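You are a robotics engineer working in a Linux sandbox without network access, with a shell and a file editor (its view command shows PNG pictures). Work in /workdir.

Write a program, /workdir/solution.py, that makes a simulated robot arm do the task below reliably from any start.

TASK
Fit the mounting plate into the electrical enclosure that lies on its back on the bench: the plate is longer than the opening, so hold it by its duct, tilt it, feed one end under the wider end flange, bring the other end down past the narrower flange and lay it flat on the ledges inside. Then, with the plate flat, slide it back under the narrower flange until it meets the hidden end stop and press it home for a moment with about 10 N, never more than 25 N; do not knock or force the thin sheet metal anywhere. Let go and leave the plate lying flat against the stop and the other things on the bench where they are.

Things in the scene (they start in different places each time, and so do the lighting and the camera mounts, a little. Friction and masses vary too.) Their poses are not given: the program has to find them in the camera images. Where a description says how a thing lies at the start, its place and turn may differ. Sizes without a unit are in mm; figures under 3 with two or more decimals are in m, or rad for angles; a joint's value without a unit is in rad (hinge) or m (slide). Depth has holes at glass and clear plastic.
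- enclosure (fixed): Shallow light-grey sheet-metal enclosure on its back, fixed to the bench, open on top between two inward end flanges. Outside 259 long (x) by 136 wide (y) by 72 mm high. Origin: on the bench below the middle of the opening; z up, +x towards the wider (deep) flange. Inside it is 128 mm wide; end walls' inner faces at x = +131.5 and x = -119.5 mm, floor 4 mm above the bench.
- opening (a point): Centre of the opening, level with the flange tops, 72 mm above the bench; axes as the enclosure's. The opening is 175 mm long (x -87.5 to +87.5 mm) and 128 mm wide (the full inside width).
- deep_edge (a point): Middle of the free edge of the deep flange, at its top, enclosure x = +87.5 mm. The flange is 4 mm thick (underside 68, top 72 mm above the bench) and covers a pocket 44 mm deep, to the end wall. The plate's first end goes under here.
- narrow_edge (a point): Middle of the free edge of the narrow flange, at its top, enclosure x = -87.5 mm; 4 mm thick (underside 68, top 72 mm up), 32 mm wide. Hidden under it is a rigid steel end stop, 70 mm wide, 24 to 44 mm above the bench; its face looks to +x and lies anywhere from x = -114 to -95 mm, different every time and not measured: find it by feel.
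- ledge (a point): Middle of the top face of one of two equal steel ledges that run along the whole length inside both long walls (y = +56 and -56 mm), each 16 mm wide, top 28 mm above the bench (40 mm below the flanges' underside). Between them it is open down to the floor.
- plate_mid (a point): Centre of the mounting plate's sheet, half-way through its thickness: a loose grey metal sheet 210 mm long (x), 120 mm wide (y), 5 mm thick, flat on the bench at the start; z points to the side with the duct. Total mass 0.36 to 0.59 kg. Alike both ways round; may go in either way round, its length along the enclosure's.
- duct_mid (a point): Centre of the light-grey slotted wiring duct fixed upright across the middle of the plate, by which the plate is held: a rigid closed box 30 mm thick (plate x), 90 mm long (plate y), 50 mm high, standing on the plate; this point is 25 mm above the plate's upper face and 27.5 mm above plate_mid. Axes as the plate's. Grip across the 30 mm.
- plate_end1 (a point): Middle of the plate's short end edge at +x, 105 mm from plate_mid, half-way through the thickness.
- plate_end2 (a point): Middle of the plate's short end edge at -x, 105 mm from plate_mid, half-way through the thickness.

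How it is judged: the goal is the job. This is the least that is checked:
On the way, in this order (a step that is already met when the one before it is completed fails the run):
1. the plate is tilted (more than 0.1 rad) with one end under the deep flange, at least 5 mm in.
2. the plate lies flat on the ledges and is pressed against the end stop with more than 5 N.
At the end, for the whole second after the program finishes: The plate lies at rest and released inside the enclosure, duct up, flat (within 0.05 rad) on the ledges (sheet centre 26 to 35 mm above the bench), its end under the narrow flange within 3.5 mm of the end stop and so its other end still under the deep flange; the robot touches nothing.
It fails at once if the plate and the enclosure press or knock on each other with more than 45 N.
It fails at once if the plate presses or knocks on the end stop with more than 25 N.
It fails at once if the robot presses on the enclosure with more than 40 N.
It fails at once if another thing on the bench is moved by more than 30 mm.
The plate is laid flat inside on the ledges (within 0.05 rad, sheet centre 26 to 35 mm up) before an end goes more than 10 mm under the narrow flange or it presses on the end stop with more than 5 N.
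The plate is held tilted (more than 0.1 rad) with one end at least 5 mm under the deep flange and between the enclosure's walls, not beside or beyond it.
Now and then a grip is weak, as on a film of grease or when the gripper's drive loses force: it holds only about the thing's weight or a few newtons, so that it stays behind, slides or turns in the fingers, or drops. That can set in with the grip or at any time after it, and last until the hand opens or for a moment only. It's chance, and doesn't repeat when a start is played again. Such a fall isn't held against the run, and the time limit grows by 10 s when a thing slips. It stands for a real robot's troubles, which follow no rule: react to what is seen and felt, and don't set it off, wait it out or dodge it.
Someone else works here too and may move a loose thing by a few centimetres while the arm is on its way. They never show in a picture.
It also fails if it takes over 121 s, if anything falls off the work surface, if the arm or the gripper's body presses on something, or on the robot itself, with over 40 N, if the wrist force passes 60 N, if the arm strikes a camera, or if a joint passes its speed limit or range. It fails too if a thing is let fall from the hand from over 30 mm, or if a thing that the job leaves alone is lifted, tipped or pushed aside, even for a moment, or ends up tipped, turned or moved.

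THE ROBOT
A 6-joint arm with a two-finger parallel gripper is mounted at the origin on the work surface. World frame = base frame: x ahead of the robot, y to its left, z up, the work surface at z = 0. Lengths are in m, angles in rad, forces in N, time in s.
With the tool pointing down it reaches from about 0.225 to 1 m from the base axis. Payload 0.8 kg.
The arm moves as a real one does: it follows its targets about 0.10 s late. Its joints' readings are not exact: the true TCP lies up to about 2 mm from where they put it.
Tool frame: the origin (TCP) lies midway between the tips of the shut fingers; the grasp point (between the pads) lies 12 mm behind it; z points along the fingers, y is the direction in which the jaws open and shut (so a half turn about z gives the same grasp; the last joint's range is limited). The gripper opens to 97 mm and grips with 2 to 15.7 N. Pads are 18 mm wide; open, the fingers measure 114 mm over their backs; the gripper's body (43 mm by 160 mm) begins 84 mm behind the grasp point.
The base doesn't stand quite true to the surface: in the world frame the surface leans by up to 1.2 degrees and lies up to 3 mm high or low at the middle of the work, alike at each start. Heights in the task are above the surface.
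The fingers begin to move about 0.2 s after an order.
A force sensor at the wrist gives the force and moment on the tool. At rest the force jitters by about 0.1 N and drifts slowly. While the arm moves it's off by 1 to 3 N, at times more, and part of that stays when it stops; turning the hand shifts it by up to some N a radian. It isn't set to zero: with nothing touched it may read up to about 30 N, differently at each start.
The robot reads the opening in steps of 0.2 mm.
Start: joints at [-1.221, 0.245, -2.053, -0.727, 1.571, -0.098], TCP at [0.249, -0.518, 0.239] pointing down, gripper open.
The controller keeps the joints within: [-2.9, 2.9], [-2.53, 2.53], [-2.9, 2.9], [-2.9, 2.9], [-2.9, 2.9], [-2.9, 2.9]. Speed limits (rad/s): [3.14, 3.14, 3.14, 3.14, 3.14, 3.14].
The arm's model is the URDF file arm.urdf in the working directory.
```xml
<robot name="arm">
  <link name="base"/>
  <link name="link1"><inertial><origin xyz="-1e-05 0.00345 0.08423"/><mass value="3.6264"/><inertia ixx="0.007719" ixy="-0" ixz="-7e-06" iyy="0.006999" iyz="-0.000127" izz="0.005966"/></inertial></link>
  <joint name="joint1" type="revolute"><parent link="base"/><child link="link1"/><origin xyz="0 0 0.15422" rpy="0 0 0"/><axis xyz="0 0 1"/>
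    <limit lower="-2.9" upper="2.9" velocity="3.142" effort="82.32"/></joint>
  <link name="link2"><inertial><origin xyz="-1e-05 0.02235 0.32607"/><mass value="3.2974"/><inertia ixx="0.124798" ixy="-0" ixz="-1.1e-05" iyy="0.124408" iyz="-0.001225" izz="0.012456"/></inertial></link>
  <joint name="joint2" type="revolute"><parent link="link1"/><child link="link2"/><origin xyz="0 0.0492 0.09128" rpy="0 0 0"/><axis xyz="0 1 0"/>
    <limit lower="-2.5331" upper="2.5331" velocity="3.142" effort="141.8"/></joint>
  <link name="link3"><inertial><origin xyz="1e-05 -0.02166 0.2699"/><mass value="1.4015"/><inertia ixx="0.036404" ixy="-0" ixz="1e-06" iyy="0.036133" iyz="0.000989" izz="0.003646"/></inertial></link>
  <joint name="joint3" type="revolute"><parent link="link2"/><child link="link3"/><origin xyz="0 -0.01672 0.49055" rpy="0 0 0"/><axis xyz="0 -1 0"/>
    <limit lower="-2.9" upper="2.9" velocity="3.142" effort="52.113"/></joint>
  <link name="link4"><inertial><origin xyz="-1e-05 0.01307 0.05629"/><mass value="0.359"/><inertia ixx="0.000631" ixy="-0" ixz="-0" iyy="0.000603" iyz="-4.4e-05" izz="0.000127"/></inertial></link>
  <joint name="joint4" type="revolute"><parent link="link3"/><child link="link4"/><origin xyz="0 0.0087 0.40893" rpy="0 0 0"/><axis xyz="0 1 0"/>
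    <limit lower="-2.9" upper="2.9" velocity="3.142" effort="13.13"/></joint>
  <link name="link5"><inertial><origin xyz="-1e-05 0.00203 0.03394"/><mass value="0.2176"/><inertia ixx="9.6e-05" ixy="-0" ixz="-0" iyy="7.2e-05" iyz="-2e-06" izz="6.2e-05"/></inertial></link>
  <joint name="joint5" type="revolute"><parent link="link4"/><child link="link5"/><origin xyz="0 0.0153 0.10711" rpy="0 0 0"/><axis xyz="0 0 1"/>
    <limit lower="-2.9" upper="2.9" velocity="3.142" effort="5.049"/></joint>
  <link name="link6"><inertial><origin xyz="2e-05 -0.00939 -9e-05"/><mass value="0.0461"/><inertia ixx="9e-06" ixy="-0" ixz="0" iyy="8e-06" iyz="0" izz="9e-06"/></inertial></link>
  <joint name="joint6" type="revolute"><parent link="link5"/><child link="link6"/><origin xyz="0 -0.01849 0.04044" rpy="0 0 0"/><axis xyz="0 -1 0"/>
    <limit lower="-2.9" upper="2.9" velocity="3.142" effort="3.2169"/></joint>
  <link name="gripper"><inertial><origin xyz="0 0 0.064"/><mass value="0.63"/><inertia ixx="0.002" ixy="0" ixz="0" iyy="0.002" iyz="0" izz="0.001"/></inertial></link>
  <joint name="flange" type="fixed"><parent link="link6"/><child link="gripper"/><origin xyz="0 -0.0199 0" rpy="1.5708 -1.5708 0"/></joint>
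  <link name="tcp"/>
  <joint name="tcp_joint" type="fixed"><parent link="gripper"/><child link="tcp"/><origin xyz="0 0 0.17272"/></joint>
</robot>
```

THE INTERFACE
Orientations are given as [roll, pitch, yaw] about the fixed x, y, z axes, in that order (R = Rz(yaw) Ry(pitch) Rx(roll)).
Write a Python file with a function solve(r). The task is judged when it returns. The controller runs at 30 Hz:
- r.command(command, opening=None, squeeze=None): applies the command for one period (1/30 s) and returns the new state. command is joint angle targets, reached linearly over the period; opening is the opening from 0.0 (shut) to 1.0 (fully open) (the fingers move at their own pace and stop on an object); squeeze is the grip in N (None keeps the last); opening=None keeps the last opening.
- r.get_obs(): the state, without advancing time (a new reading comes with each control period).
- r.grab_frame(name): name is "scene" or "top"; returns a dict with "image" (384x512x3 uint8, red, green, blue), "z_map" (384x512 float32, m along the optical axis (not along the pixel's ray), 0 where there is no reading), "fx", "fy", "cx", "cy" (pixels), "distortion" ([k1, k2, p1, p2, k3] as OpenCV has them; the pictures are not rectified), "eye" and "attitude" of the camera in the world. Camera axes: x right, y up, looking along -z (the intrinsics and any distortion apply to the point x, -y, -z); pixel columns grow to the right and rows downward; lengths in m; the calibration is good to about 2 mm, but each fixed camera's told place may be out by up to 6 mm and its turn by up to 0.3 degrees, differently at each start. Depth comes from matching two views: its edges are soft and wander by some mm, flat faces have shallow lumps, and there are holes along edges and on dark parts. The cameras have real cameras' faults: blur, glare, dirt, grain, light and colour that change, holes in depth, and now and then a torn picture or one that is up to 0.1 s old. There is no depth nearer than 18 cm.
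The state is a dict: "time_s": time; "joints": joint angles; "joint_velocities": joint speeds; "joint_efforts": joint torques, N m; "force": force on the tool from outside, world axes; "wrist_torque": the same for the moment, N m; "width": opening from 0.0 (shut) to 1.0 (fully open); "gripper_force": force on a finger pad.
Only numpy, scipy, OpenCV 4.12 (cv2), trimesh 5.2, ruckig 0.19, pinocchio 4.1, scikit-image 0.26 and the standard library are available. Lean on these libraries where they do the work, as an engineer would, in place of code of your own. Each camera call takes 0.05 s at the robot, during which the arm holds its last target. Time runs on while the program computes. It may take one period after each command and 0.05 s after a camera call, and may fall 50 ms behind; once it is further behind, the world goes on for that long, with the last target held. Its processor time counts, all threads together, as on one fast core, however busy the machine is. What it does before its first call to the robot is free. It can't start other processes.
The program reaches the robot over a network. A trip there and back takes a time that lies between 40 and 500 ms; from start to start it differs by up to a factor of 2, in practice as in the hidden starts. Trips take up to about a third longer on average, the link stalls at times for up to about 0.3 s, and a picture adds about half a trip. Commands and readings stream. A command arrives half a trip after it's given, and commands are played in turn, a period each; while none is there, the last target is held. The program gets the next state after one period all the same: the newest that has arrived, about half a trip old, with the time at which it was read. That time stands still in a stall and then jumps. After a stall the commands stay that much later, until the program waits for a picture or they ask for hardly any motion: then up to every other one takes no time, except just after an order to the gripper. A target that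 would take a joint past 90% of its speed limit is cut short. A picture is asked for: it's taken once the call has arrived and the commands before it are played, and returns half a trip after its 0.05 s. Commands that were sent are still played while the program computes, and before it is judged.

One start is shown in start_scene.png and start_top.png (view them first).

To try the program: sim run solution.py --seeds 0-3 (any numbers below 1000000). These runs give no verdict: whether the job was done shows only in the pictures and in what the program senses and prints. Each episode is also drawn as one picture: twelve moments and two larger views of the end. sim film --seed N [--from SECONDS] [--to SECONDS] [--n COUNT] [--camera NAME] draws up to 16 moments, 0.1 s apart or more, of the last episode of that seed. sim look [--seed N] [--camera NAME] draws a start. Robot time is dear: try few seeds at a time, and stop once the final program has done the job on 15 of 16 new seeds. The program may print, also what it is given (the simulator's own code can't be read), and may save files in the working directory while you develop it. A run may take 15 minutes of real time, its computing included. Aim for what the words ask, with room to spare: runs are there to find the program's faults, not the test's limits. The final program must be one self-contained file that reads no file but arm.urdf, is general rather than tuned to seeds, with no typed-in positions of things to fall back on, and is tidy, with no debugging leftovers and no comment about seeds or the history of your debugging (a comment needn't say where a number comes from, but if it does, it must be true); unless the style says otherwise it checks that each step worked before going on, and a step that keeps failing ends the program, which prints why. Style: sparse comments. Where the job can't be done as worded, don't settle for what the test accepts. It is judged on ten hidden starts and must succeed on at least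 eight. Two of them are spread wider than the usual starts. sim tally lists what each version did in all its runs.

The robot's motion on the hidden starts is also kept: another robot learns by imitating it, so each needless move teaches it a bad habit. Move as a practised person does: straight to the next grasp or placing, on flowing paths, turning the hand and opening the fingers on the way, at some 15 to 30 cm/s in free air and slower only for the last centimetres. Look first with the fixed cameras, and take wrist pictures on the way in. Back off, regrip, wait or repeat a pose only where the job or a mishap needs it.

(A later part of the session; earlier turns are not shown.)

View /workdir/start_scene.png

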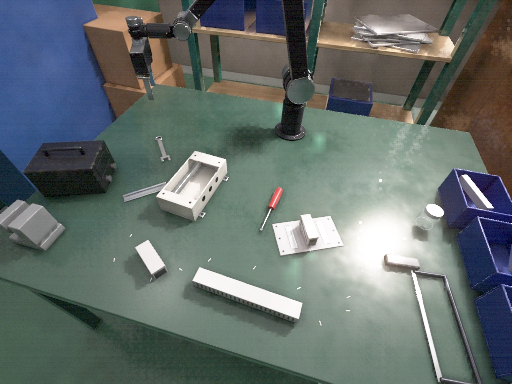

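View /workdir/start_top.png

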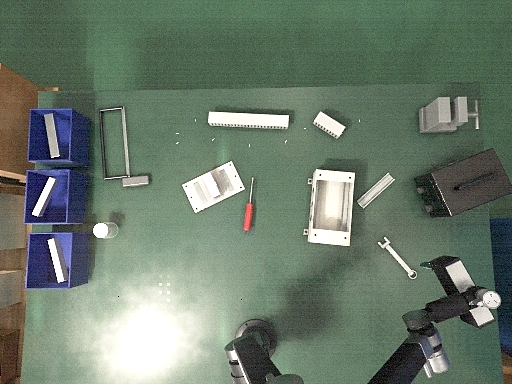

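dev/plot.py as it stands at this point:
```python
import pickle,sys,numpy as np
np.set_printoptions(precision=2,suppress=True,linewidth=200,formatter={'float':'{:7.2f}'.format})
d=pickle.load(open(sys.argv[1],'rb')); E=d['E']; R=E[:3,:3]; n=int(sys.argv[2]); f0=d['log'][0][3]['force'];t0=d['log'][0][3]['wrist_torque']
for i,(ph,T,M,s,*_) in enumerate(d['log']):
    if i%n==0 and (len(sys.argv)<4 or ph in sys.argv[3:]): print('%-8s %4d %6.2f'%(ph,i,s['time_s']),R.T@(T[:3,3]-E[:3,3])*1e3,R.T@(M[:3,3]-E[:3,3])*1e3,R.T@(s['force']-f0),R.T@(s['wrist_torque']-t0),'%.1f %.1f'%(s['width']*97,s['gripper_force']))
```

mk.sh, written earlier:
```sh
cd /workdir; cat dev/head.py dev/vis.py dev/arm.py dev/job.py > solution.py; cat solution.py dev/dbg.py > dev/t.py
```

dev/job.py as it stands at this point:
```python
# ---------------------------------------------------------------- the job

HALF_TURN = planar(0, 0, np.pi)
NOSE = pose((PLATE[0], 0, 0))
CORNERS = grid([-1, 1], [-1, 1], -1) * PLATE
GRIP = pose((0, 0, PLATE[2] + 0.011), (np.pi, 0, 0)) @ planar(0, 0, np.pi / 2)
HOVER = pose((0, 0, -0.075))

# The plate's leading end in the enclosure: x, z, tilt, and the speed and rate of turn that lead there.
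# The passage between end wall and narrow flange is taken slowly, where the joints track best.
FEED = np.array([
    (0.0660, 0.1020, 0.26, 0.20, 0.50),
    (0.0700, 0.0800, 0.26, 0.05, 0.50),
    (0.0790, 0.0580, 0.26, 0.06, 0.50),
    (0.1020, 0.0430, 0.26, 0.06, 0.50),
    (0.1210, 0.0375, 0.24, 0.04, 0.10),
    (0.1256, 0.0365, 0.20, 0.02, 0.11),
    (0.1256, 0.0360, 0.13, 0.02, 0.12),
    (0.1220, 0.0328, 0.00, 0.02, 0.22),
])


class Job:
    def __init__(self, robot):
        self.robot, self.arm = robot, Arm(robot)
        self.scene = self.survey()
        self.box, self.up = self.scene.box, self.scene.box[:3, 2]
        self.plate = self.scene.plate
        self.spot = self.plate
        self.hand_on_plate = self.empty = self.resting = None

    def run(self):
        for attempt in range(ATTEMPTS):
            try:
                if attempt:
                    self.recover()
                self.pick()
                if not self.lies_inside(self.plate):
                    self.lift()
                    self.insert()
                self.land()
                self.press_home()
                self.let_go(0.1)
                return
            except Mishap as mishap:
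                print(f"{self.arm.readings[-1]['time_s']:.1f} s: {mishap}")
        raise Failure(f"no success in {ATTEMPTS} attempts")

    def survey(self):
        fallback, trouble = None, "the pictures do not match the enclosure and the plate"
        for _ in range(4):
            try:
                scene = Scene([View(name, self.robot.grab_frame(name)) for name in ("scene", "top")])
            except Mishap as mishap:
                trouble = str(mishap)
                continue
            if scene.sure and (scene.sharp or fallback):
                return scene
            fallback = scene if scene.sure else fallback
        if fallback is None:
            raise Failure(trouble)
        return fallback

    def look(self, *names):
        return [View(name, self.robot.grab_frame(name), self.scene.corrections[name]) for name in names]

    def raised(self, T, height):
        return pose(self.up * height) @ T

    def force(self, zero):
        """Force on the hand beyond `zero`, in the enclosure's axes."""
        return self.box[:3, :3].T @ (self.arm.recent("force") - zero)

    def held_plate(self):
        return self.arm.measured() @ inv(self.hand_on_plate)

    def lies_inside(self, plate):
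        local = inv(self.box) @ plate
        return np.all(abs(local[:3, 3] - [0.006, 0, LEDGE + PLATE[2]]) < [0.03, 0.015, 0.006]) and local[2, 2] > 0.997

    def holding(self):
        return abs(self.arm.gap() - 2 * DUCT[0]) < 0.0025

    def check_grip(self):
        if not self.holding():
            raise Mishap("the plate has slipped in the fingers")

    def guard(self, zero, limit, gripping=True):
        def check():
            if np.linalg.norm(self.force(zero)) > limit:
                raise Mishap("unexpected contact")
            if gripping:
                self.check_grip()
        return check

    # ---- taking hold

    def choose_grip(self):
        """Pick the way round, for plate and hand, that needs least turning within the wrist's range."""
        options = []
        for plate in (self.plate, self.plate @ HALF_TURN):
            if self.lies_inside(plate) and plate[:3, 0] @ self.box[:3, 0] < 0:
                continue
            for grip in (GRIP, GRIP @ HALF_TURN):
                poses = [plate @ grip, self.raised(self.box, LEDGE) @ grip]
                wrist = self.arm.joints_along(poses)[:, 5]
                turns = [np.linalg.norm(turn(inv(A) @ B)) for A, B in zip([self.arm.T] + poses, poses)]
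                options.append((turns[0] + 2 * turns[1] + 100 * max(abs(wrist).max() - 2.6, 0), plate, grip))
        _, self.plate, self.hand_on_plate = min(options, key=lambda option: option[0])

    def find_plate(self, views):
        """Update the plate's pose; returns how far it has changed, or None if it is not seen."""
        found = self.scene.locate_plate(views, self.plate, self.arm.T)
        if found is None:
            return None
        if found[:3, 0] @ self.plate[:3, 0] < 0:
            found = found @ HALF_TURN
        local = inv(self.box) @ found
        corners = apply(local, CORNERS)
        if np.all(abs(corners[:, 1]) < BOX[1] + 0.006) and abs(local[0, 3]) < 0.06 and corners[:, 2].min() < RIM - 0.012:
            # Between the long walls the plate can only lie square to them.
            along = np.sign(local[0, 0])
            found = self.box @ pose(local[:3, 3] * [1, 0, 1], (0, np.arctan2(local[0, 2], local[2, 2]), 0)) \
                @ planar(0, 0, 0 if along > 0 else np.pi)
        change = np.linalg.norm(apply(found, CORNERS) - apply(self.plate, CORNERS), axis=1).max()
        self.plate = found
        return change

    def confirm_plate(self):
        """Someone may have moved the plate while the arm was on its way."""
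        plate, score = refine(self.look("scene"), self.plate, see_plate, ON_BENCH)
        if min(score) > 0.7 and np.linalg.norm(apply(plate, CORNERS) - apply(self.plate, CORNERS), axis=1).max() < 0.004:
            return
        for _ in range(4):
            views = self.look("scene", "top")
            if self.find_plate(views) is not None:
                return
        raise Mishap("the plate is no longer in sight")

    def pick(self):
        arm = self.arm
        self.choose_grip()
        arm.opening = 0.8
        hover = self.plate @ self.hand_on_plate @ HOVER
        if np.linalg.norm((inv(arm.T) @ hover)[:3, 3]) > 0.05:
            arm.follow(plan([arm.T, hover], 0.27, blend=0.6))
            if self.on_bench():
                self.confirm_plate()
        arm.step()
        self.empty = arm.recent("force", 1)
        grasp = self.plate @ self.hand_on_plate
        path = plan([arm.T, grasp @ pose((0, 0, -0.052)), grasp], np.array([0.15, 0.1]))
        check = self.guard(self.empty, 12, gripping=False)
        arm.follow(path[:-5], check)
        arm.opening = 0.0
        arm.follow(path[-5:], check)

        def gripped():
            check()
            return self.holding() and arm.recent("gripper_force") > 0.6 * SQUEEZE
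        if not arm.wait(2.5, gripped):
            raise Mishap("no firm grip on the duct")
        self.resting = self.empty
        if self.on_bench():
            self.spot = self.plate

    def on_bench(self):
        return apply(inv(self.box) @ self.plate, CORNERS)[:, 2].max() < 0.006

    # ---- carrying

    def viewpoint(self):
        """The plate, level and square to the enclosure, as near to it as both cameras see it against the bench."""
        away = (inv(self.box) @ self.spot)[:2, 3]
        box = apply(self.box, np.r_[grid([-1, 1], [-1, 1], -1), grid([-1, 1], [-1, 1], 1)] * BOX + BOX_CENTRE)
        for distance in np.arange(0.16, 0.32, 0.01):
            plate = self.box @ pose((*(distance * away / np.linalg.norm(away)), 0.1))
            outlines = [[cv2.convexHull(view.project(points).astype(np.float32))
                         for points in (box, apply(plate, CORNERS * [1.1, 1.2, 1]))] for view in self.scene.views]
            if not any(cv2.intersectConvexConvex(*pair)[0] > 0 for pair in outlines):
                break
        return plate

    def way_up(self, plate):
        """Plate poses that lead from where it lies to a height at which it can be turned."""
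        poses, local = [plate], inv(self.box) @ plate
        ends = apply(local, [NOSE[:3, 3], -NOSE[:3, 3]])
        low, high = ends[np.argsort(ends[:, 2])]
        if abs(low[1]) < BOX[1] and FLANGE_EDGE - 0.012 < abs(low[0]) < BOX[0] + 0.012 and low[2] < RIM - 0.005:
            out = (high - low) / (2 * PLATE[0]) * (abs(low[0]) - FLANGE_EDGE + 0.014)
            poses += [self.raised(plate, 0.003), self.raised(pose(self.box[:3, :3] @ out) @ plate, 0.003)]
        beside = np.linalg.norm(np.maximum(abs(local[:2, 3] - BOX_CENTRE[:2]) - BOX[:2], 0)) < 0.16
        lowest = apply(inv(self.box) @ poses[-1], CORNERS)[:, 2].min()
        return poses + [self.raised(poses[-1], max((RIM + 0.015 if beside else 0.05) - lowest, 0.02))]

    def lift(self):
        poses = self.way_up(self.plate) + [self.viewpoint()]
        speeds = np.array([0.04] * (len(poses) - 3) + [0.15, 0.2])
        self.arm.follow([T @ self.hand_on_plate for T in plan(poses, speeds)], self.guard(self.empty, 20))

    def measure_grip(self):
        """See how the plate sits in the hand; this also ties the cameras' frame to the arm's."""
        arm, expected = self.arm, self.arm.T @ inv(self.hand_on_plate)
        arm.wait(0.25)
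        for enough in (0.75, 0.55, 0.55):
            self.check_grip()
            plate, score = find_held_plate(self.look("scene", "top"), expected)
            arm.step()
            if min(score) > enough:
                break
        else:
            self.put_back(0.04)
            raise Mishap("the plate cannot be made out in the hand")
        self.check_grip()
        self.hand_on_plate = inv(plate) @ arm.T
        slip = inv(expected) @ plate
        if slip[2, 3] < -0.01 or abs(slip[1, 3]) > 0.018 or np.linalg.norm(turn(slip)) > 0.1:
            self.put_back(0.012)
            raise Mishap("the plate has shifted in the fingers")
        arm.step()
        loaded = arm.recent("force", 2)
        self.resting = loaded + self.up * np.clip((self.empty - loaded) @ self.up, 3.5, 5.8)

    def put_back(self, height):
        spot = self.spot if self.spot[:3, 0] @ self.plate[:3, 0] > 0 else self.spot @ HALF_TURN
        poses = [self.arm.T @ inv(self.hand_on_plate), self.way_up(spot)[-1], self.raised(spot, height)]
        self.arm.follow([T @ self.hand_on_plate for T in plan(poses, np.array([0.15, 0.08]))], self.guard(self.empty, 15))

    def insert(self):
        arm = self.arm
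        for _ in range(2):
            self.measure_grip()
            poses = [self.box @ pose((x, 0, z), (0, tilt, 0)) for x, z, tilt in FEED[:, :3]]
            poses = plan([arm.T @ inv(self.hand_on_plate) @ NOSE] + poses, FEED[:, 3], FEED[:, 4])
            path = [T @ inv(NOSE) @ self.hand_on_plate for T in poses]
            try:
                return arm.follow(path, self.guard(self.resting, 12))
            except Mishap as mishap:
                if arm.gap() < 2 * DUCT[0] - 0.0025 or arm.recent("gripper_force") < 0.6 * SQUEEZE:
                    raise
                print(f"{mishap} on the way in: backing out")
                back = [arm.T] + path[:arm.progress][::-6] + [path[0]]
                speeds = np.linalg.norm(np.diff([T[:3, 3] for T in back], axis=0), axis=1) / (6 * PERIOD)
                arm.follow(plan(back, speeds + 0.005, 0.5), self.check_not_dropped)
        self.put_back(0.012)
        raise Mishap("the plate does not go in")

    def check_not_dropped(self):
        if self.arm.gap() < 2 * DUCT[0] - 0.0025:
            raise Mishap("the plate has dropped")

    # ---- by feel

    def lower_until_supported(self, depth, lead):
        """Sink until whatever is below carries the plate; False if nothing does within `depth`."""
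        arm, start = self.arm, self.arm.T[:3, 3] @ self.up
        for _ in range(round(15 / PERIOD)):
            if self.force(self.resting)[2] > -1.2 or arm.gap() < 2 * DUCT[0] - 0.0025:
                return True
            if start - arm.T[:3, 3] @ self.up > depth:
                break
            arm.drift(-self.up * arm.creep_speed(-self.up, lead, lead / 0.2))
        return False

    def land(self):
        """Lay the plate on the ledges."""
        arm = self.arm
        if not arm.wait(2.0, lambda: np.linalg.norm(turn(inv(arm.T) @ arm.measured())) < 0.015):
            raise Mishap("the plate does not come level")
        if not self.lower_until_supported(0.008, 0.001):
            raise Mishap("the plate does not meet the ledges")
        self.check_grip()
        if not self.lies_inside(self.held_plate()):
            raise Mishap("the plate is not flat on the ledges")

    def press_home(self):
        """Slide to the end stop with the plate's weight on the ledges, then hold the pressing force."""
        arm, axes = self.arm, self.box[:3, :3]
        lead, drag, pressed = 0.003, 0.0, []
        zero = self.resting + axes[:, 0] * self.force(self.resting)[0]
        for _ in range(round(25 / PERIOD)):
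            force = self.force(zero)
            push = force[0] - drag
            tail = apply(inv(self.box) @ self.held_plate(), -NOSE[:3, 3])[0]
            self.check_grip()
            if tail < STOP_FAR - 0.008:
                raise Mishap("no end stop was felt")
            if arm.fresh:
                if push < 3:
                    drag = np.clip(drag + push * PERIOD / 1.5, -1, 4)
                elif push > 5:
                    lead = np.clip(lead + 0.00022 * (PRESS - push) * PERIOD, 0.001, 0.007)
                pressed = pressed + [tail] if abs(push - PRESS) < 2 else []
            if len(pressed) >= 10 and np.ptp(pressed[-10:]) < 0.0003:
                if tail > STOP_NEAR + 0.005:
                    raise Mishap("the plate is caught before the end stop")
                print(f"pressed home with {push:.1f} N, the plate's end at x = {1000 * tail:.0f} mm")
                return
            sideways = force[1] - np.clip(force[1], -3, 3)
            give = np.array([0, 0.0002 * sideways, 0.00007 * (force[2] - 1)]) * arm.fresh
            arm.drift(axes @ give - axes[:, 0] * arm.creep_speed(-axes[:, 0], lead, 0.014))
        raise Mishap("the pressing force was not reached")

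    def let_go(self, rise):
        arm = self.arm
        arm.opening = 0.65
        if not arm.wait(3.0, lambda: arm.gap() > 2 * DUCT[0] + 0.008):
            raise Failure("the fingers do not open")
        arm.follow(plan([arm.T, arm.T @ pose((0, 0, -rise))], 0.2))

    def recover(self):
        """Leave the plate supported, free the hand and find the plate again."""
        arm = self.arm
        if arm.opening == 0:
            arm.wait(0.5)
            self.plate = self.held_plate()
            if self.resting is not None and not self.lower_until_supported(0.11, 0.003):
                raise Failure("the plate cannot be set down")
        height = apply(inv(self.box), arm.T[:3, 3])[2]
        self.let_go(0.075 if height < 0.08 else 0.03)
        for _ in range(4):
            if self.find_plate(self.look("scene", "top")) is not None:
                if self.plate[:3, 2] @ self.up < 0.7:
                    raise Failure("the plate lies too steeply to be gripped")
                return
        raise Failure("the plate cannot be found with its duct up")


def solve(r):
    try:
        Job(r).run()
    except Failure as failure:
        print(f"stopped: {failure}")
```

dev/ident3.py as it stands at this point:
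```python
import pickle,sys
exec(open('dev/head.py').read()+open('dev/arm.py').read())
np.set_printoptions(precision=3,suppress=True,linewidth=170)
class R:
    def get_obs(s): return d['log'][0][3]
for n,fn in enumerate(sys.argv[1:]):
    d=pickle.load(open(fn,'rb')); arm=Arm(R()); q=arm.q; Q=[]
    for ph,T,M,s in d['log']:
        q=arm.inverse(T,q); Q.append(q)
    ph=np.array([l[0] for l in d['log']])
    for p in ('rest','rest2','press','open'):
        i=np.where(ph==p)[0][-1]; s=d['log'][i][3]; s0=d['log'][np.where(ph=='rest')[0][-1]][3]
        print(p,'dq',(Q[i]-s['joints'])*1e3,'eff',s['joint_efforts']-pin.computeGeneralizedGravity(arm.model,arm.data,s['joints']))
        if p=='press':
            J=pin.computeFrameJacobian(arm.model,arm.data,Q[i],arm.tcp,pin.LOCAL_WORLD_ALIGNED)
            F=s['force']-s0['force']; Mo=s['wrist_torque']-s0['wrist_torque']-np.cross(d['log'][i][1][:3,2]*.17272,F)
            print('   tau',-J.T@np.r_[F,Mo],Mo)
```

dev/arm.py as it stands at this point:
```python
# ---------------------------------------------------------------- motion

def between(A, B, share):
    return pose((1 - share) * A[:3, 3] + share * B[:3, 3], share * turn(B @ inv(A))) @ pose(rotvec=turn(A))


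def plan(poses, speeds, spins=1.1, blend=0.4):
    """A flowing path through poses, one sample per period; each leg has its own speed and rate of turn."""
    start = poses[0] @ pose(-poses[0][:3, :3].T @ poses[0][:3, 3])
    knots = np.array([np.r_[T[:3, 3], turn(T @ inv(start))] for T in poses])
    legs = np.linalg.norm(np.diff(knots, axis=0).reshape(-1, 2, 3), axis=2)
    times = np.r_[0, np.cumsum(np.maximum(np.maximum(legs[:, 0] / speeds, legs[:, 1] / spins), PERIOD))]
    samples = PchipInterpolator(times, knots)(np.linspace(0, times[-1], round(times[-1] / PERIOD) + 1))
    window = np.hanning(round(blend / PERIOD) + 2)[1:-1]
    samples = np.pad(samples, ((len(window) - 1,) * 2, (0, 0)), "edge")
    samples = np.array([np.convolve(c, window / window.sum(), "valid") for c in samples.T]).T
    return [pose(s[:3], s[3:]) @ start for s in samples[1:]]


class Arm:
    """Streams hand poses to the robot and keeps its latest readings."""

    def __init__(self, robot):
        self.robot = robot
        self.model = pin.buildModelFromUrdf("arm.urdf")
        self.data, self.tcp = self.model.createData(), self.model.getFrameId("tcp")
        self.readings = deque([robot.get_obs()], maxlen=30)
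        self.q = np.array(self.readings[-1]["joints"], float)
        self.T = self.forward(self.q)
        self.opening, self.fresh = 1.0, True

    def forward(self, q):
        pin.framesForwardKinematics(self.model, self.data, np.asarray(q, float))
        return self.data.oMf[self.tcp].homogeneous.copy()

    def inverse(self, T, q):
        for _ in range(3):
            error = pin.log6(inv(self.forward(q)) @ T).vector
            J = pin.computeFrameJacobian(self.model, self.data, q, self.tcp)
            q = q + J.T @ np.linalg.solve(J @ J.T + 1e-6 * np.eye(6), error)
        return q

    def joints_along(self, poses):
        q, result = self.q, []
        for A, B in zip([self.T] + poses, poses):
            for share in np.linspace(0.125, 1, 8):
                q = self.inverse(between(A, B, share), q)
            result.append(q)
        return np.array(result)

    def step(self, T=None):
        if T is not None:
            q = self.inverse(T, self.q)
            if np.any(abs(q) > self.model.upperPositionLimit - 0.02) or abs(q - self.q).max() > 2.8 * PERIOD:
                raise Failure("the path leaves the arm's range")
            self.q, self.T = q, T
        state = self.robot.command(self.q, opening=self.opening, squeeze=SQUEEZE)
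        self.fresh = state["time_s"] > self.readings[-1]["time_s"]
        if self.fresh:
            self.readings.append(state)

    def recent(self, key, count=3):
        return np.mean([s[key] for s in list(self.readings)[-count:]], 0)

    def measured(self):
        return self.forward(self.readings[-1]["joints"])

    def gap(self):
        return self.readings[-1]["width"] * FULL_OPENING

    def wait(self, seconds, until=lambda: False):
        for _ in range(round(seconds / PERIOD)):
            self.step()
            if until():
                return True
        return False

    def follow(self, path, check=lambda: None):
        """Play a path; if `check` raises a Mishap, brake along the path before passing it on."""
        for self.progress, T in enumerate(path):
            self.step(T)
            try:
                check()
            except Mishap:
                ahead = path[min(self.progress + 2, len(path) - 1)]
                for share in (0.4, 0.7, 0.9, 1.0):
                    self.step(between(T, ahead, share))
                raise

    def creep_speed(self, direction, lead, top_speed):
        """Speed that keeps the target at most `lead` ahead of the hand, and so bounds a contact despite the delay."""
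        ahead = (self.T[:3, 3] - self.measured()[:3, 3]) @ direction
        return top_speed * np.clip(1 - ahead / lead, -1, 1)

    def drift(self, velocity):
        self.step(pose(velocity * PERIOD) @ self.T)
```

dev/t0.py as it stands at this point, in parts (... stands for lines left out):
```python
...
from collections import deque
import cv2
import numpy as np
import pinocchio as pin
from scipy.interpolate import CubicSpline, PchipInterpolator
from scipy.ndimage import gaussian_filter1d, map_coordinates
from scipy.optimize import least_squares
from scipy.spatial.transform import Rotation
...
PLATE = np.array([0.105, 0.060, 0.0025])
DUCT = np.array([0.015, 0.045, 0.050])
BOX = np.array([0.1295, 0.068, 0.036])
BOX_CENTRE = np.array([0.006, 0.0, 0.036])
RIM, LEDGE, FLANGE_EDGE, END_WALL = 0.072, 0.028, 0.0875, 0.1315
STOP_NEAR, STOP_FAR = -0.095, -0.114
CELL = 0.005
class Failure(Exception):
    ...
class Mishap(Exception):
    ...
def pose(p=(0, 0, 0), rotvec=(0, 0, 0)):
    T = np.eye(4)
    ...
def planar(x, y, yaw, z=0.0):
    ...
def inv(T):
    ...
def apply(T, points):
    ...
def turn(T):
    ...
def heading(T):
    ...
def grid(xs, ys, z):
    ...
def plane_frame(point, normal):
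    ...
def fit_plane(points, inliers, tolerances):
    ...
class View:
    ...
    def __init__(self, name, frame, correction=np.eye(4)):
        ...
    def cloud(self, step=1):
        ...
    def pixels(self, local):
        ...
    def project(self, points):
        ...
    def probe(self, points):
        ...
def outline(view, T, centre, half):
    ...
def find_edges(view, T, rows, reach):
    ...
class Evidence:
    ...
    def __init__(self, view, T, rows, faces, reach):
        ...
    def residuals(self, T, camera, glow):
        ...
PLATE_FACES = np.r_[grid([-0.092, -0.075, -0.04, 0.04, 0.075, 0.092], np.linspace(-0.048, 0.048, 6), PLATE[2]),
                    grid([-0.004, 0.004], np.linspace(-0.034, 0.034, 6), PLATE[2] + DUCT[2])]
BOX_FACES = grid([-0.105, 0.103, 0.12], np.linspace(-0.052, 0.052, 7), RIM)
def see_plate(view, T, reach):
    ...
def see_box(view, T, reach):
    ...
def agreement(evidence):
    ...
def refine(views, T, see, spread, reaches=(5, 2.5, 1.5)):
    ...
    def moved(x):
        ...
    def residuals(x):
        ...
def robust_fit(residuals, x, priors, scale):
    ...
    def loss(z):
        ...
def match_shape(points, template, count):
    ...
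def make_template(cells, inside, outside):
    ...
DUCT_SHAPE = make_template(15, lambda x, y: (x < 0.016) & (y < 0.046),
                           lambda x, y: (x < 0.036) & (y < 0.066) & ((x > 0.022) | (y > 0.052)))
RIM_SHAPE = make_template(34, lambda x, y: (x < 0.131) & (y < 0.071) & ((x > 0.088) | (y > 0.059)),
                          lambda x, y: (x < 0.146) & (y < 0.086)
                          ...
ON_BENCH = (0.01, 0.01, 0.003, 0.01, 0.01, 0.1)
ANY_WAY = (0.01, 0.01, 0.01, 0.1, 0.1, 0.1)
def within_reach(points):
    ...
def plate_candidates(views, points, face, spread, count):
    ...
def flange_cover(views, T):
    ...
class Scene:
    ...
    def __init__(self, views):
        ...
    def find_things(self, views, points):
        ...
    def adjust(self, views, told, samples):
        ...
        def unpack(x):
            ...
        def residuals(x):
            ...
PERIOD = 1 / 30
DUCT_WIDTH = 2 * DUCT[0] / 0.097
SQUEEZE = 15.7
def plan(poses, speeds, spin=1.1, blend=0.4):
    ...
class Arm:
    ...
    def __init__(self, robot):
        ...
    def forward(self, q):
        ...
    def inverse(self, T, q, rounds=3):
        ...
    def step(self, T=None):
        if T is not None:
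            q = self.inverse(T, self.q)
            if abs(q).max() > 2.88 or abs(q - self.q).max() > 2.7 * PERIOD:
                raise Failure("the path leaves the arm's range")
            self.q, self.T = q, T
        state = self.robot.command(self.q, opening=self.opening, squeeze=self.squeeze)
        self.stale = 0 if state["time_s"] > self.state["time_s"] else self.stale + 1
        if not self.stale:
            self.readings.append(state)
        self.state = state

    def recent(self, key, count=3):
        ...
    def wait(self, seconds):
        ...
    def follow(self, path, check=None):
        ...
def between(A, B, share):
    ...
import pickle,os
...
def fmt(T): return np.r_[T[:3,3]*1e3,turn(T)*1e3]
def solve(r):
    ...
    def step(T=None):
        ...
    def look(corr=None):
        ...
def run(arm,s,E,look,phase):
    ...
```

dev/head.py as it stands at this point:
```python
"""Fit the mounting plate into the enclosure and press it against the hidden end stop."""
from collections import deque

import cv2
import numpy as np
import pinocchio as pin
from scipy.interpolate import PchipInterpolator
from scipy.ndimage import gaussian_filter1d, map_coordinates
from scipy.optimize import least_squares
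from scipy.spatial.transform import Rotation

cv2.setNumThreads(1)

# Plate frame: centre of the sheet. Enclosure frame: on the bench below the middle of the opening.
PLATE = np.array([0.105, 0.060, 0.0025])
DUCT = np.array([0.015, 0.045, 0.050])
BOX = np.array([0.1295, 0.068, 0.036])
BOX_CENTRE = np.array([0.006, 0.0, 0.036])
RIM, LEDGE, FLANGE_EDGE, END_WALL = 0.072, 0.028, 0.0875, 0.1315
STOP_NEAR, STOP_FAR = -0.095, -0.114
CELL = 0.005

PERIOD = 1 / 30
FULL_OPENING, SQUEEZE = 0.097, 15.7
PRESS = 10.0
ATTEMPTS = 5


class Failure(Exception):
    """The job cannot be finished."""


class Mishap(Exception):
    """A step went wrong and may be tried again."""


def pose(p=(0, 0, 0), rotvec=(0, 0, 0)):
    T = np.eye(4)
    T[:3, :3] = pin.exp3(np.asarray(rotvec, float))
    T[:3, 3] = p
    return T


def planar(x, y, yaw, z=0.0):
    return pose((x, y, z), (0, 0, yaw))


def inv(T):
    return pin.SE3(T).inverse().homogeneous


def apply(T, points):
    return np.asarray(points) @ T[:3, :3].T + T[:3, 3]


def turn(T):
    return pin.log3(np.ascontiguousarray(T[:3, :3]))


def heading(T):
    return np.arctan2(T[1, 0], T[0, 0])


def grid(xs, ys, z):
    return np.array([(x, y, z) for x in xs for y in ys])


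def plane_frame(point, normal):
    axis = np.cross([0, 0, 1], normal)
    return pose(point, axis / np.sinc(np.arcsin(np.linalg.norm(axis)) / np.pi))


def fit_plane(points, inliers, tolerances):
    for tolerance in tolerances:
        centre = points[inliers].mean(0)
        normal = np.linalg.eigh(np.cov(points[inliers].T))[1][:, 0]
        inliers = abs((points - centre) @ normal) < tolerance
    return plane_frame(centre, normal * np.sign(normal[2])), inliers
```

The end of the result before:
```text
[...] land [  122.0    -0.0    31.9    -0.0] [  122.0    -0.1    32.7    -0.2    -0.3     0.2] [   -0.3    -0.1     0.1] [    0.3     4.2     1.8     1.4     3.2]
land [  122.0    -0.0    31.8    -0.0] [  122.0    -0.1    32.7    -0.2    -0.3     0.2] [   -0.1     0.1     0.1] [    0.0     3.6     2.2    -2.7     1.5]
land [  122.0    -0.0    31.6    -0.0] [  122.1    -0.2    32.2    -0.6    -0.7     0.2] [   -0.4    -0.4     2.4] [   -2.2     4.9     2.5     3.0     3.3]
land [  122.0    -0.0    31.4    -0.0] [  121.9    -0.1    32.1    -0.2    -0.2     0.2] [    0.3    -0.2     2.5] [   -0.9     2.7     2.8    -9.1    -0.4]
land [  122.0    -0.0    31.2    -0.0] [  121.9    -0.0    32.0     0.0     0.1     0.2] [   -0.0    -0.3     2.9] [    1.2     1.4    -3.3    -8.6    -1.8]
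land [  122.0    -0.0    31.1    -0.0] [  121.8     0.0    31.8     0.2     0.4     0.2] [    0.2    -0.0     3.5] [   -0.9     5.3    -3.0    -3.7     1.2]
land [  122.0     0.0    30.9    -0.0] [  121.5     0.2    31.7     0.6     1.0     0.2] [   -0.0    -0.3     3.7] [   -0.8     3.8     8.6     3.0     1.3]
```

```bash
cd /workdir; python - <<'E'
s=open('dev/job.py').read()
a=s.index('    (0.0660, 0.1020'); b=s.index('])\n\n\nclass Job')
s=s[:a]+'''    (0.0660, 0.1020, 0.28, 0.20, 0.50),
    (0.0700, 0.0800, 0.28, 0.05, 0.50),
    (0.0790, 0.0580, 0.28, 0.06, 0.50),
    (0.1020, 0.0430, 0.28, 0.06, 0.50),
    (0.1190, 0.0385, 0.275, 0.045, 0.10),
    (0.1210, 0.0380, 0.24, 0.02, 0.11),
    (0.1252, 0.0365, 0.19, 0.02, 0.12),
    (0.1252, 0.0360, 0.13, 0.02, 0.14),
    (0.1220, 0.0328, 0.00, 0.02, 0.22),
'''+s[b:]
open('dev/job.py','w').write(s)
s=open('dev/arm.py').read()
s=s.replace('squeeze=SQUEEZE','squeeze=self.squeeze').replace('self.opening, self.fresh = 1.0, True','self.opening, self.squeeze, self.fresh = 1.0, SQUEEZE, True')
open('dev/arm.py','w').write(s)
E
sh dev/mk.sh; cat dev/t.py - > dev/t1.py <<'E'
def land(self):
    arm=self.arm; arm.squeeze=2
    arm.follow(plan([arm.T,self.raised(arm.T,-.004)],.01,blend=.2)); arm.wait(1.0)
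def press_home(self):
    arm=self.arm; arm.squeeze=5; ax=self.box[:3,0]
    for i in range(130):
        arm.drift(-ax*.008)
        if arm.gap()>.032 or self.force(self.resting)[0]>13: break
    arm.wait(1.5); arm.squeeze=6; arm.wait(1.5)
Job.land=land; Job.press_home=press_home
E
sim run dev/t1.py --seeds 5; python dev/plot.py data/r_477_236.pkl 4 land press_home let_go
```

```text
seed 5: ran (26.12 s, 0.38 s of it while the program computed)
  peaks (forces smoothed over 0.04 s; joint_speed as a share of its limit): {'wrist_N': 16.66, 'joint_speed': 0.32}
  printed:
    file 477_236 box [ 477.7 -236.7] 166 plate [598.6 242.1] 76 pics 2
    held [-1.2 -1.8  0.6  4.8  3.8  0.7] 0.96 0.96
    pick@1.3 confirm_plate@5.0 lift@7.4 insert@9.6 measure_grip@9.6 land@15.7 press_home@17.3 let_go@22.9
    clear wall/flange/entry/side [4.6 4.6 4.  2.6] Fins 9.4
    seat Fmax [12.1  2.4 12. ] Fmin [-2.  -0.3 -5. ] padmin 2.0
seed 5 drawn, picture: /workdir/pics/film_11_5.png
1 run
land      388  15.75 [  18.19    1.87   45.60] [  20.64    1.96   54.50] [  -0.11   -0.22   -5.09] [  -0.08   -0.16   -0.29] 30.1 15.7
land      392  15.91 [  18.19    1.87   44.53] [  17.81    2.27   52.08] [  -0.04    0.50   -4.58] [  -0.06   -0.10   -0.26] 30.1 15.7
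land      396  16.04 [  18.19    1.87   43.20] [  16.55    2.33   49.95] [  -0.53   -0.04   -4.37] [  -0.05   -0.04   -0.24] 30.1 15.7
land      400  16.16 [  18.19    1.87   41.96] [  16.43    2.41   48.54] [   1.07   -0.17    3.49] [  -0.14   -0.38   -0.25] 30.1 2.0
land      404  16.27 [  18.19    1.87   41.70] [  16.30    2.51   47.59] [  -1.20    0.37    3.94] [  -0.03   -0.02   -0.24] 30.1 2.0
land      408  16.43 [  18.19    1.87   41.70] [  16.46    2.44   45.01] [  -2.33    0.28    3.76] [  -0.03    0.21   -0.25] 30.1 2.0
land      412  16.56 [  18.19    1.87   41.70] [  16.60    2.40   43.18] [  -2.35    0.42    3.31] [  -0.04    0.21   -0.24] 30.1 2.0
land      416  16.69 [  18.19    1.87   41.70] [  16.67    2.38   42.32] [  -1.95   -0.04    3.81] [  -0.05    0.20   -0.24] 30.1 2.0
land      420  16.83 [  18.19    1.87   41.70] [  16.68    2.38   42.30] [  -1.71   -0.11    3.91] [  -0.06    0.14   -0.24] 30.1 2.0
land      424  16.98 [  18.19    1.87   41.70] [  16.67    2.39   42.30] [  -1.58    0.09    3.81] [  -0.07    0.14   -0.24] 30.1 2.0
land      428  17.08 [  18.19    1.87   41.70] [  16.68    2.39   42.30] [  -1.57   -0.00    3.77] [  -0.07    0.13   -0.24] 30.1 2.0
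land      432  17.24 [  18.19    1.87   41.70] [  16.70    2.38   42.30] [  -2.27    0.23    3.70] [  -0.03    0.21   -0.24] 30.1 2.0
press_home  436  17.38 [  17.39    1.87   41.70] [  17.35    2.18   42.06] [  -1.90    0.45    4.26] [   0.02    0.19   -0.24] 30.1 2.0
press_home  440  17.51 [  16.32    1.87   41.70] [  17.78    2.02   41.89] [  -2.07    0.61    3.88] [   0.03    0.19   -0.24] 30.1 2.0
press_home  444  17.64 [  15.25    1.87   41.70] [  17.86    1.99   41.86] [  -1.83    0.48    4.38] [   0.03    0.20   -0.23] 30.1 5.0
press_home  448  17.77 [  14.19    1.87   41.70] [  17.85    1.99   41.87] [  -1.99    0.47    4.19] [   0.03    0.19   -0.18] 30.1 5.0
press_home  452  17.86 [  13.12    1.87   41.70] [  17.88    1.96   41.84] [   0.01    1.57    7.81] [   0.13   -0.16   -0.21] 30.1 5.0
press_home  456  18.04 [  12.05    1.87   41.70] [  17.90    1.78   41.39] [  -0.14    1.78    9.18] [   0.32   -0.13   -0.22] 30.1 5.0
press_home  460  18.17 [  10.99    1.87   41.70] [  17.87    1.56   40.92] [   1.25    1.69    9.29] [   0.20   -0.34   -0.23] 30.1 5.0
press_home  464  18.27 [   9.92    1.87   41.70] [  17.40    1.30   40.71] [   2.00    0.77    9.25] [   0.09   -0.41   -0.23] 30.1 5.0
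press_home  468  18.43 [   8.85    1.87   41.70] [  16.20    1.11   40.70] [   1.56    0.27   10.01] [   0.01   -0.44   -0.24] 30.1 5.0
press_home  472  18.54 [   7.79    1.87   41.70] [  15.33    1.05   40.70] [   1.45    0.30    9.48] [  -0.01   -0.44   -0.23] 30.1 5.0
press_home  476  18.71 [   6.72    1.87   41.70] [  13.99    1.01   40.70] [   1.68   -0.09    9.91] [  -0.03   -0.45   -0.23] 30.1 5.0
press_home  480  18.84 [   5.65    1.87   41.70] [  12.92    1.01   40.70] [   1.91    0.07    9.96] [  -0.03   -0.45   -0.23] 30.1 5.0
press_home  484  18.98 [   4.59    1.87   41.70] [  11.85    1.01   40.70] [   1.79    0.05    9.91] [  -0.04   -0.46   -0.23] 30.1 5.0
press_home  488  19.09 [   3.52    1.87   41.70] [  10.90    1.02   40.70] [   1.96    0.11    9.75] [  -0.04   -0.46   -0.23] 30.1 5.0
press_home  492  19.23 [   2.45    1.87   41.70] [  10.64    0.96   40.24] [   3.46    0.91    9.17] [   0.10   -0.75   -0.22] 30.1 5.0
press_home  496  19.35 [   1.39    1.87   41.70] [  10.66    0.87   39.69] [   4.78    0.65    9.26] [   0.10   -1.04   -0.22] 30.1 5.0
press_home  500  19.51 [   0.32    1.87   41.70] [  10.68    0.77   39.02] [   6.89    1.02    8.96] [   0.11   -1.39   -0.21] 30.4 5.0
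press_home  504  19.64 [  -0.75    1.87   41.70] [  10.69    0.67   38.46] [   8.26    0.69    9.07] [   0.11   -1.69   -0.21] 30.4 4.9
press_home  508  19.77 [  -1.81    1.87   41.70] [  10.48    0.60   38.05] [   8.84    0.79    9.77] [   0.11   -1.85   -0.20] 30.8 4.9
press_home  512  19.91 [  -2.61    1.87   41.70] [   9.45    0.60   38.03] [   8.90    0.86    9.50] [   0.10   -1.87   -0.20] 32.8 4.9
press_home  516  20.02 [  -2.61    1.87   41.70] [   8.52    0.60   38.02] [   9.19    1.03    9.96] [   0.10   -1.88   -0.20] 34.7 4.9
press_home  520  20.12 [  -2.61    1.87   41.70] [   7.81    0.60   38.00] [   9.56    1.21    9.59] [   0.10   -1.88   -0.20] 36.1 4.9
press_home  524  20.27 [  -2.61    1.87   41.70] [   6.78    0.61   37.98] [   9.22    0.98    9.42] [   0.08   -1.89   -0.20] 38.3 4.9
press_home  528  20.43 [  -2.61    1.87   41.70] [   6.64    0.60   37.98] [   9.27    0.97    9.50] [   0.10   -1.91   -0.20] 38.5 4.9
press_home  532  20.57 [  -2.61    1.87   41.70] [   6.63    0.60   37.98] [   9.26    1.02    9.79] [   0.10   -1.91   -0.20] 38.5 4.9
press_home  536  20.70 [  -2.61    1.87   41.70] [   6.63    0.61   37.99] [   9.19    0.95    9.54] [   0.10   -1.90   -0.20] 38.5 4.9
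press_home  540  20.84 [  -2.61    1.87   41.70] [   6.63    0.60   37.99] [   9.17    0.88    9.57] [   0.10   -1.91   -0.20] 38.5 4.9
press_home  544  20.95 [  -2.61    1.87   41.70] [   6.64    0.60   37.98] [   9.25    0.94    9.61] [   0.10   -1.90   -0.20] 38.5 4.9
press_home  548  21.09 [  -2.61    1.87   41.70] [   6.64    0.60   37.98] [   9.31    1.02    9.57] [   0.09   -1.90   -0.20] 38.5 4.9
press_home  552  21.22 [  -2.61    1.87   41.70] [   6.64    0.60   37.98] [   9.13    1.10    9.66] [   0.10   -1.89   -0.20] 38.5 4.9
press_home  556  21.36 [  -2.61    1.87   41.70] [   6.63    0.60   37.98] [   9.30    0.88    9.65] [   0.10   -1.90   -0.21] 38.5 4.9
press_home  560  21.51 [  -2.61    1.87   41.70] [   6.63    0.61   37.98] [   9.40    1.06    9.53] [   0.09   -1.90   -0.20] 38.5 4.9
press_home  564  21.64 [  -2.61    1.87   41.70] [   6.68    0.61   37.97] [  11.54    0.68   11.93] [   0.02   -2.29   -0.21] 38.5 6.0
press_home  568  21.75 [  -2.61    1.87   41.70] [   6.68    0.61   37.97] [  11.05    0.72   11.75] [   0.03   -2.25   -0.20] 38.5 5.9
press_home  572  21.89 [  -2.61    1.87   41.70] [   6.69    0.61   37.97] [  11.31    0.54   11.57] [   0.03   -2.27   -0.20] 38.5 5.9
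press_home  576  22.02 [  -2.61    1.87   41.70] [   6.69    0.61   37.97] [  11.35    0.51   11.56] [   0.03   -2.27   -0.20] 38.5 5.9
press_home  580  22.16 [  -2.61    1.87   41.70] [   6.69    0.62   37.97] [  11.26    0.53   11.54] [   0.04   -2.27   -0.21] 38.5 5.9
press_home  584  22.30 [  -2.61    1.87   41.70] [   6.69    0.61   37.97] [  11.25    0.50   11.50] [   0.04   -2.26   -0.21] 38.5 5.9
press_home  588  22.43 [  -2.61    1.87   41.70] [   6.70    0.61   37.97] [  11.39    0.47   11.68] [   0.04   -2.27   -0.21] 38.5 5.9
press_home  592  22.57 [  -2.61    1.87   41.70] [   6.68    0.61   37.98] [  11.30    0.56   11.48] [   0.04   -2.27   -0.21] 38.5 5.9
press_home  596  22.70 [  -2.61    1.87   41.70] [   6.69    0.60   37.97] [  11.35    0.65   11.59] [   0.04   -2.27   -0.21] 38.5 5.9
press_home  600  22.84 [  -2.61    1.87   41.70] [   6.69    0.62   37.98] [  11.30    0.50   11.62] [   0.04   -2.28   -0.20] 38.5 5.9
let_go    604  22.98 [  -2.61    1.87   42.04] [   6.69    0.61   37.97] [  11.28    0.65   11.48] [   0.04   -2.28   -0.20] 38.5 5.9
let_go    608  23.04 [  -2.64    1.91   49.85] [   6.69    0.61   37.97] [  11.26    0.48   11.51] [   0.03   -2.27   -0.21] 38.5 5.9
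let_go    612  23.23 [  -2.73    2.01   71.75] [   6.68    0.61   37.97] [  11.40    0.64   11.54] [   0.04   -2.27   -0.21] 38.5 5.9
let_go    616  23.38 [  -2.83    2.14   98.36] [   6.50    0.35   37.83] [  -0.39    0.60   -0.22] [  -0.03   -0.04   -0.22] 39.2 0.0
let_go    620  23.48 [  -2.93    2.26  123.96] [   4.93    0.02   39.21] [   0.03   -0.19   -0.50] [  -0.04   -0.02   -0.22] 50.7 0.0
let_go    624  23.63 [  -2.98    2.34  139.20] [   2.59    0.44   61.34] [   2.22    1.69   -0.58] [  -0.04   -0.03   -0.23] 62.4 0.0
let_go    628  23.77 [  -2.99    2.35  141.69] [   1.51    0.58   88.52] [   1.16   -0.13   -1.80] [  -0.03   -0.02   -0.24] 63.1 0.0
```

```bash
cd /workdir; python - <<'E'
s=open('dev/job.py').read()
a=s.index('    # ---- by feel'); b=s.index('def solve(r)')
s=s[:a]+'''    # ---- by feel

    def supported(self):
        return self.force(self.resting)[2] > -1.5

    def lower_until_supported(self, depth):
        """Sink until whatever is below carries the plate; False if nothing does within `depth`."""
        arm, start = self.arm, self.arm.T[:3, 3] @ self.up
        for _ in range(round(20 / PERIOD)):
            ahead = (arm.measured()[:3, 3] - arm.T[:3, 3]) @ self.up
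            if self.supported() or self.dropped():
                return True
            if start - arm.T[:3, 3] @ self.up > depth:
                break
            arm.drift(-self.up * 0.014 * np.clip(1 - ahead / 0.004, 0, 1))
        return False

    def land(self):
        """Lay the plate on the ledges; the light grip lets it settle flat."""
        arm = self.arm
        arm.squeeze = LIGHT_SQUEEZE
        arm.follow(plan([arm.T, self.raised(arm.T, -0.0035)], 0.008, blend=0.2))
        if not arm.wait(0.8, self.supported) and not self.lower_until_supported(0.005):
            raise Mishap("the plate does not meet the ledges")
        self.check_grip()

    def tail(self):
        """Enclosure x of the plate's end under the narrow flange, while the duct leans on the pushing finger."""
        return apply(inv(self.box) @ self.held_plate(), -NOSE[:3, 3])[0] + self.arm.gap() / 2 - DUCT[0]

    def slide(self):
        """Push the plate along until the fingers give way, which they do at twice the squeeze."""
        arm, axes = self.arm, self.box[:3, :3]
        speed = 0.0
        while arm.gap() < 2 * DUCT[0] + 0.0012:
            force = self.force(self.resting)
            target = apply(inv(self.box) @ arm.T @ inv(self.hand_on_plate), -NOSE[:3, 3])[0]
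            if force[0] > 1.8 * PRESS or self.dropped():
                raise Mishap("the grip misbehaves while sliding")
            if target < STOP_FAR - 0.022:
                raise Mishap("no end stop was felt")
            near = force[0] > 0.5 * PRESS or target < STOP_FAR - 0.01
            speed += np.clip((0.005 if near else 0.014) - speed, -0.003, 0.003)
            aside = 0.0002 * (force[1] - np.clip(force[1], -4, 4))
            arm.drift(axes @ [-speed, aside, 0])

    def press_home(self):
        arm = self.arm
        for _ in range(3):
            self.slide()
            arm.wait(0.4)
            push, pad, tail = self.force(self.resting)[0], arm.recent("gripper_force"), self.tail()
            if push > 0.7 * PRESS and pad > 0.8 * LIGHT_SQUEEZE and tail < STOP_NEAR + 0.005:
                print(f"pressed home: {push:.1f} N at the wrist, the plate's end at x = {1000 * tail:.0f} mm")
                return
            print(f"pressing failed ({push:.1f} N, end at x = {1000 * tail:.0f} mm): gripping afresh")
            self.open_hand()
            arm.opening = 0.0
            if not arm.wait(2.5, self.holding):
                raise Mishap("no grip on the duct")
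        raise Mishap("the plate cannot be pressed home")

    def open_hand(self):
        """Open, and bring the hand back over the middle of the duct if it was pushing."""
        arm = self.arm
        target = arm.T
        if arm.squeeze == LIGHT_SQUEEZE and not self.dropped():
            ahead = self.box[:3, 0] @ (arm.measured()[:3, 3] - arm.T[:3, 3]) + arm.gap() / 2 - DUCT[0]
            target = pose(self.box[:3, 0] * ahead) @ arm.T
        arm.opening = 0.75
        arm.wait(0.25)
        arm.follow(plan([arm.T, target], 0.05, blend=0.2))
        if not arm.wait(3.0, lambda: arm.gap() > 0.055 and arm.recent("gripper_force", 1) < 1):
            raise Failure("the fingers do not open")

    def let_go(self, rise):
        self.open_hand()
        self.arm.follow(plan([self.arm.T, self.arm.T @ pose((0, 0, -rise))], 0.2))

    def recover(self):
        """Leave the plate supported, free the hand and find the plate again."""
        arm = self.arm
        arm.wait(0.5)
        if self.resting is not None:
            self.plate = self.held_plate()
            if not self.lower_until_supported(0.11):
                raise Failure("the plate cannot be set down")
        self.resting = None
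        height = apply(inv(self.box), arm.T[:3, 3])[2]
        self.let_go(0.075 if height < 0.08 else 0.03)
        for _ in range(4):
            if self.find_plate(self.look("scene", "top")):
                if self.plate[:3, 2] @ self.up < 0.7:
                    raise Failure("the plate lies too steeply to be gripped")
                return
        raise Failure("the plate cannot be found with its duct up")


'''+s[b:]
s=s.replace('''    def check_not_dropped(self):
        if self.arm.gap() < 2 * DUCT[0] - 0.0025:
            raise Mishap("the plate has dropped")

''','')
s=s.replace('''    def check_grip(self):''','''    def dropped(self):
        return self.arm.gap() < 2 * DUCT[0] - 0.0025

    def check_not_dropped(self):
        if self.dropped():
            raise Mishap("the plate has dropped")

    def check_grip(self):''')
s=s.replace('if arm.gap() < 2 * DUCT[0] - 0.0025 or arm.recent("gripper_force")','if self.dropped() or arm.recent("gripper_force")')
s=s.replace('''"""Update the plate's pose; returns how far it has changed, or None if it is not seen."""''','''"""Update the plate's pose; False if it is not seen."""''')
s=s.replace('''        if found is None:
            return None''','''        if found is None:
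            return False''')
s=s.replace('''        change = np.linalg.norm(apply(found, CORNERS) - apply(self.plate, CORNERS), axis=1).max()
        self.plate = found
        return change''','''        self.plate = found
        return True''')
s=s.replace('''        plate, score = refine(self.look("scene"), self.plate, see_plate, ON_BENCH)
''','''        views = self.look("scene")
        plate, score = refine(views, self.plate, see_plate, ON_BENCH)
''')
s=s.replace('''        for _ in range(4):
            views = self.look("scene", "top")
            if self.find_plate(views) is not None:
                return
''','''        for _ in range(4):
            if self.find_plate(self.look("scene", "top")):
                return
''').replace('''        views = self.look("scene")
        plate, score = refine(views,''','''        plate, score = refine(self.look("scene"),''')
s=s.replace("        arm.opening = 0.8\n","        arm.opening, arm.squeeze = 0.8, SQUEEZE\n")
open('dev/job.py','w').write(s)
s=open('dev/arm.py').read()
a=s.index('    def creep_speed'); b=s.index('    def drift')
s=s[:a]+s[b:]
s=s.replace('''self.squeeze, self.fresh = 1.0, SQUEEZE, True''','self.squeeze = 1.0, SQUEEZE').replace('''        self.fresh = state["time_s"] > self.readings[-1]["time_s"]
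        if self.fresh:
''','''        if state["time_s"] > self.readings[-1]["time_s"]:
''')
open('dev/arm.py','w').write(s)
s=open('dev/head.py').read()
s=s.replace('PRESS = 10.0\n','PRESS, LEDGE_DRAG = 10.0, 2.0\nLIGHT_SQUEEZE = (PRESS + LEDGE_DRAG) / 2\n')
open('dev/head.py','w').write(s)
E
sh dev/mk.sh; sim run dev/t.py --seeds 6-11 | grep -v drawn
```

```text
seed 6: ran (21.07 s, 0.43 s of it while the program computed)
  peaks (forces smoothed over 0.04 s; joint_speed as a share of its limit): {'wrist_N': 16.33, 'joint_speed': 0.51}
  printed:
    file 507_98 box [507.5  98.3] 172 plate [ 522.9 -128.7] 20 pics 2
    held [ 0.6  0.4 -0.4  1.5  3.2  2.6] 1.00 0.96
    pressed home: 12.3 N at the wrist, the plate's end at x = -111 mm
    pick@1.2 confirm_plate@3.6 lift@6.0 insert@7.3 measure_grip@7.3 land@13.2 press_home@14.1 let_go@17.1
    clear wall/flange/entry/side [4.2 4.6 3.8 2.3] Fins 7.4
    seat Fmax [12.3  1.4 12.8] Fmin [-0.5 -0.6 -6.1] padmin 6.0
seed 7: ran (22.9 s, 0.41 s of it while the program computed)
  peaks (forces smoothed over 0.04 s; joint_speed as a share of its limit): {'wrist_N': 16.97, 'joint_speed': 0.26}
  printed:
    file 469_259 box [ 470.  -259.6] 163 plate [461.9 277.4] 5 pics 2
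    held [ 0.9  1.6  1.8 -5.2  1.3 -0.1] 0.98 0.96
    pressed home: 11.9 N at the wrist, the plate's end at x = -105 mm
    pick@1.3 confirm_plate@4.9 lift@7.3 insert@9.6 measure_grip@9.6 land@15.9 press_home@16.6 let_go@19.0
    clear wall/flange/entry/side [4.6 4.6 3.7 2.3] Fins 11.2
    seat Fmax [12.3  1.  13.1] Fmin [-0.8 -1.3 -4.9] padmin 6.0
seed 8: ran (20.66 s, 0.46 s of it while the program computed)
  peaks (forces smoothed over 0.04 s; joint_speed as a share of its limit): {'wrist_N': 15.2, 'joint_speed': 0.55}; upsets: ['plate was moved 16 mm at 2.9 s']
  printed:
    file 594_188 box [594.5 188.7] -162 plate [ 542.8 -287.3] 79 pics 2
    found True [ 183.6  427.4    2.2    3.1    4.7 1072.7]
    held [-1.   2.8  1.6 -9.4  4.2 -0.7] 0.98 0.93
    pressed home: 11.9 N at the wrist, the plate's end at x = -103 mm
    pick@1.1 confirm_plate@3.2 lift@6.1 insert@8.3 measure_grip@8.3 land@14.1 press_home@14.7 let_go@17.0
    clear wall/flange/entry/side [5.  4.6 3.8 1.6] Fins 7.1
    seat Fmax [12.5  1.  10.3] Fmin [-1.2 -0.9 -4.5] padmin 6.0
seed 9: ran (21.95 s, 0.47 s of it while the program computed)
  peaks (forces smoothed over 0.04 s; joint_speed as a share of its limit): {'wrist_N': 16.43, 'joint_speed': 0.56}; upsets: ['plate was moved 22 mm at 4.1 s']
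  printed:
    file 500_267 box [ 500.1 -267.8] -163 plate [529.2 246.4] 132 pics 2
    found True [ -159.5  -477.4     2.7     3.     -2.6 -1147.4]
    held [-1.3  2.3  1.9 11.2  3.9 -1.6] 0.98 0.95
    pressed home: 12.0 N at the wrist, the plate's end at x = -105 mm
    pick@1.0 confirm_plate@4.6 lift@7.4 insert@9.8 measure_grip@9.8 land@15.4 press_home@16.1 let_go@18.4
    clear wall/flange/entry/side [5.4 4.4 3.3 2.2] Fins 15.6
    seat Fmax [12.5  0.6 11.9] Fmin [-0.2 -2.7 -6.5] padmin 5.9
seed 10: ran (20.56 s, 0.38 s of it while the program computed)
  peaks (forces smoothed over 0.04 s; joint_speed as a share of its limit): {'wrist_N': 16.08, 'joint_speed': 0.31}
  printed:
    file 556_193 box [557.  193.9] 158 plate [ 587.7 -294.4] 74 pics 2
    held [-0.7 -2.2 -2.4 -3.1  4.4 -0.7] 0.98 0.96
    pressed home: 11.9 N at the wrist, the plate's end at x = -94 mm
    pick@0.9 confirm_plate@3.2 lift@5.4 insert@7.7 measure_grip@7.7 land@13.3 press_home@15.1 let_go@16.8
    clear wall/flange/entry/side [4.3 4.5 3.  3. ] Fins 6.7
    seat Fmax [12.1  1.6 11.4] Fmin [-1.  -0.4 -5.5] padmin 6.0
seed 11: ran (21.03 s, 0.33 s of it while the program computed)
  peaks (forces smoothed over 0.04 s; joint_speed as a share of its limit): {'wrist_N': 16.69, 'joint_speed': 0.67}
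  printed:
    file 598_216 box [598.5 217. ] 150 plate [ 474.  -100.4] 58 pics 2
    held [  0.9   5.2   0.3 -10.6   6.5   2.3] 1.00 0.90
    pressed home: 11.9 N at the wrist, the plate's end at x = -101 mm
    pick@1.1 confirm_plate@3.5 lift@5.9 insert@8.0 measure_grip@8.0 land@14.0 press_home@14.7 let_go@17.1
    clear wall/flange/entry/side [4.5 4.5 2.9 2.6] Fins 5.0
    seat Fmax [12.5  3.1 12.4] Fmin [-0.4 -1.3 -5.9] padmin 5.9
6 run
```

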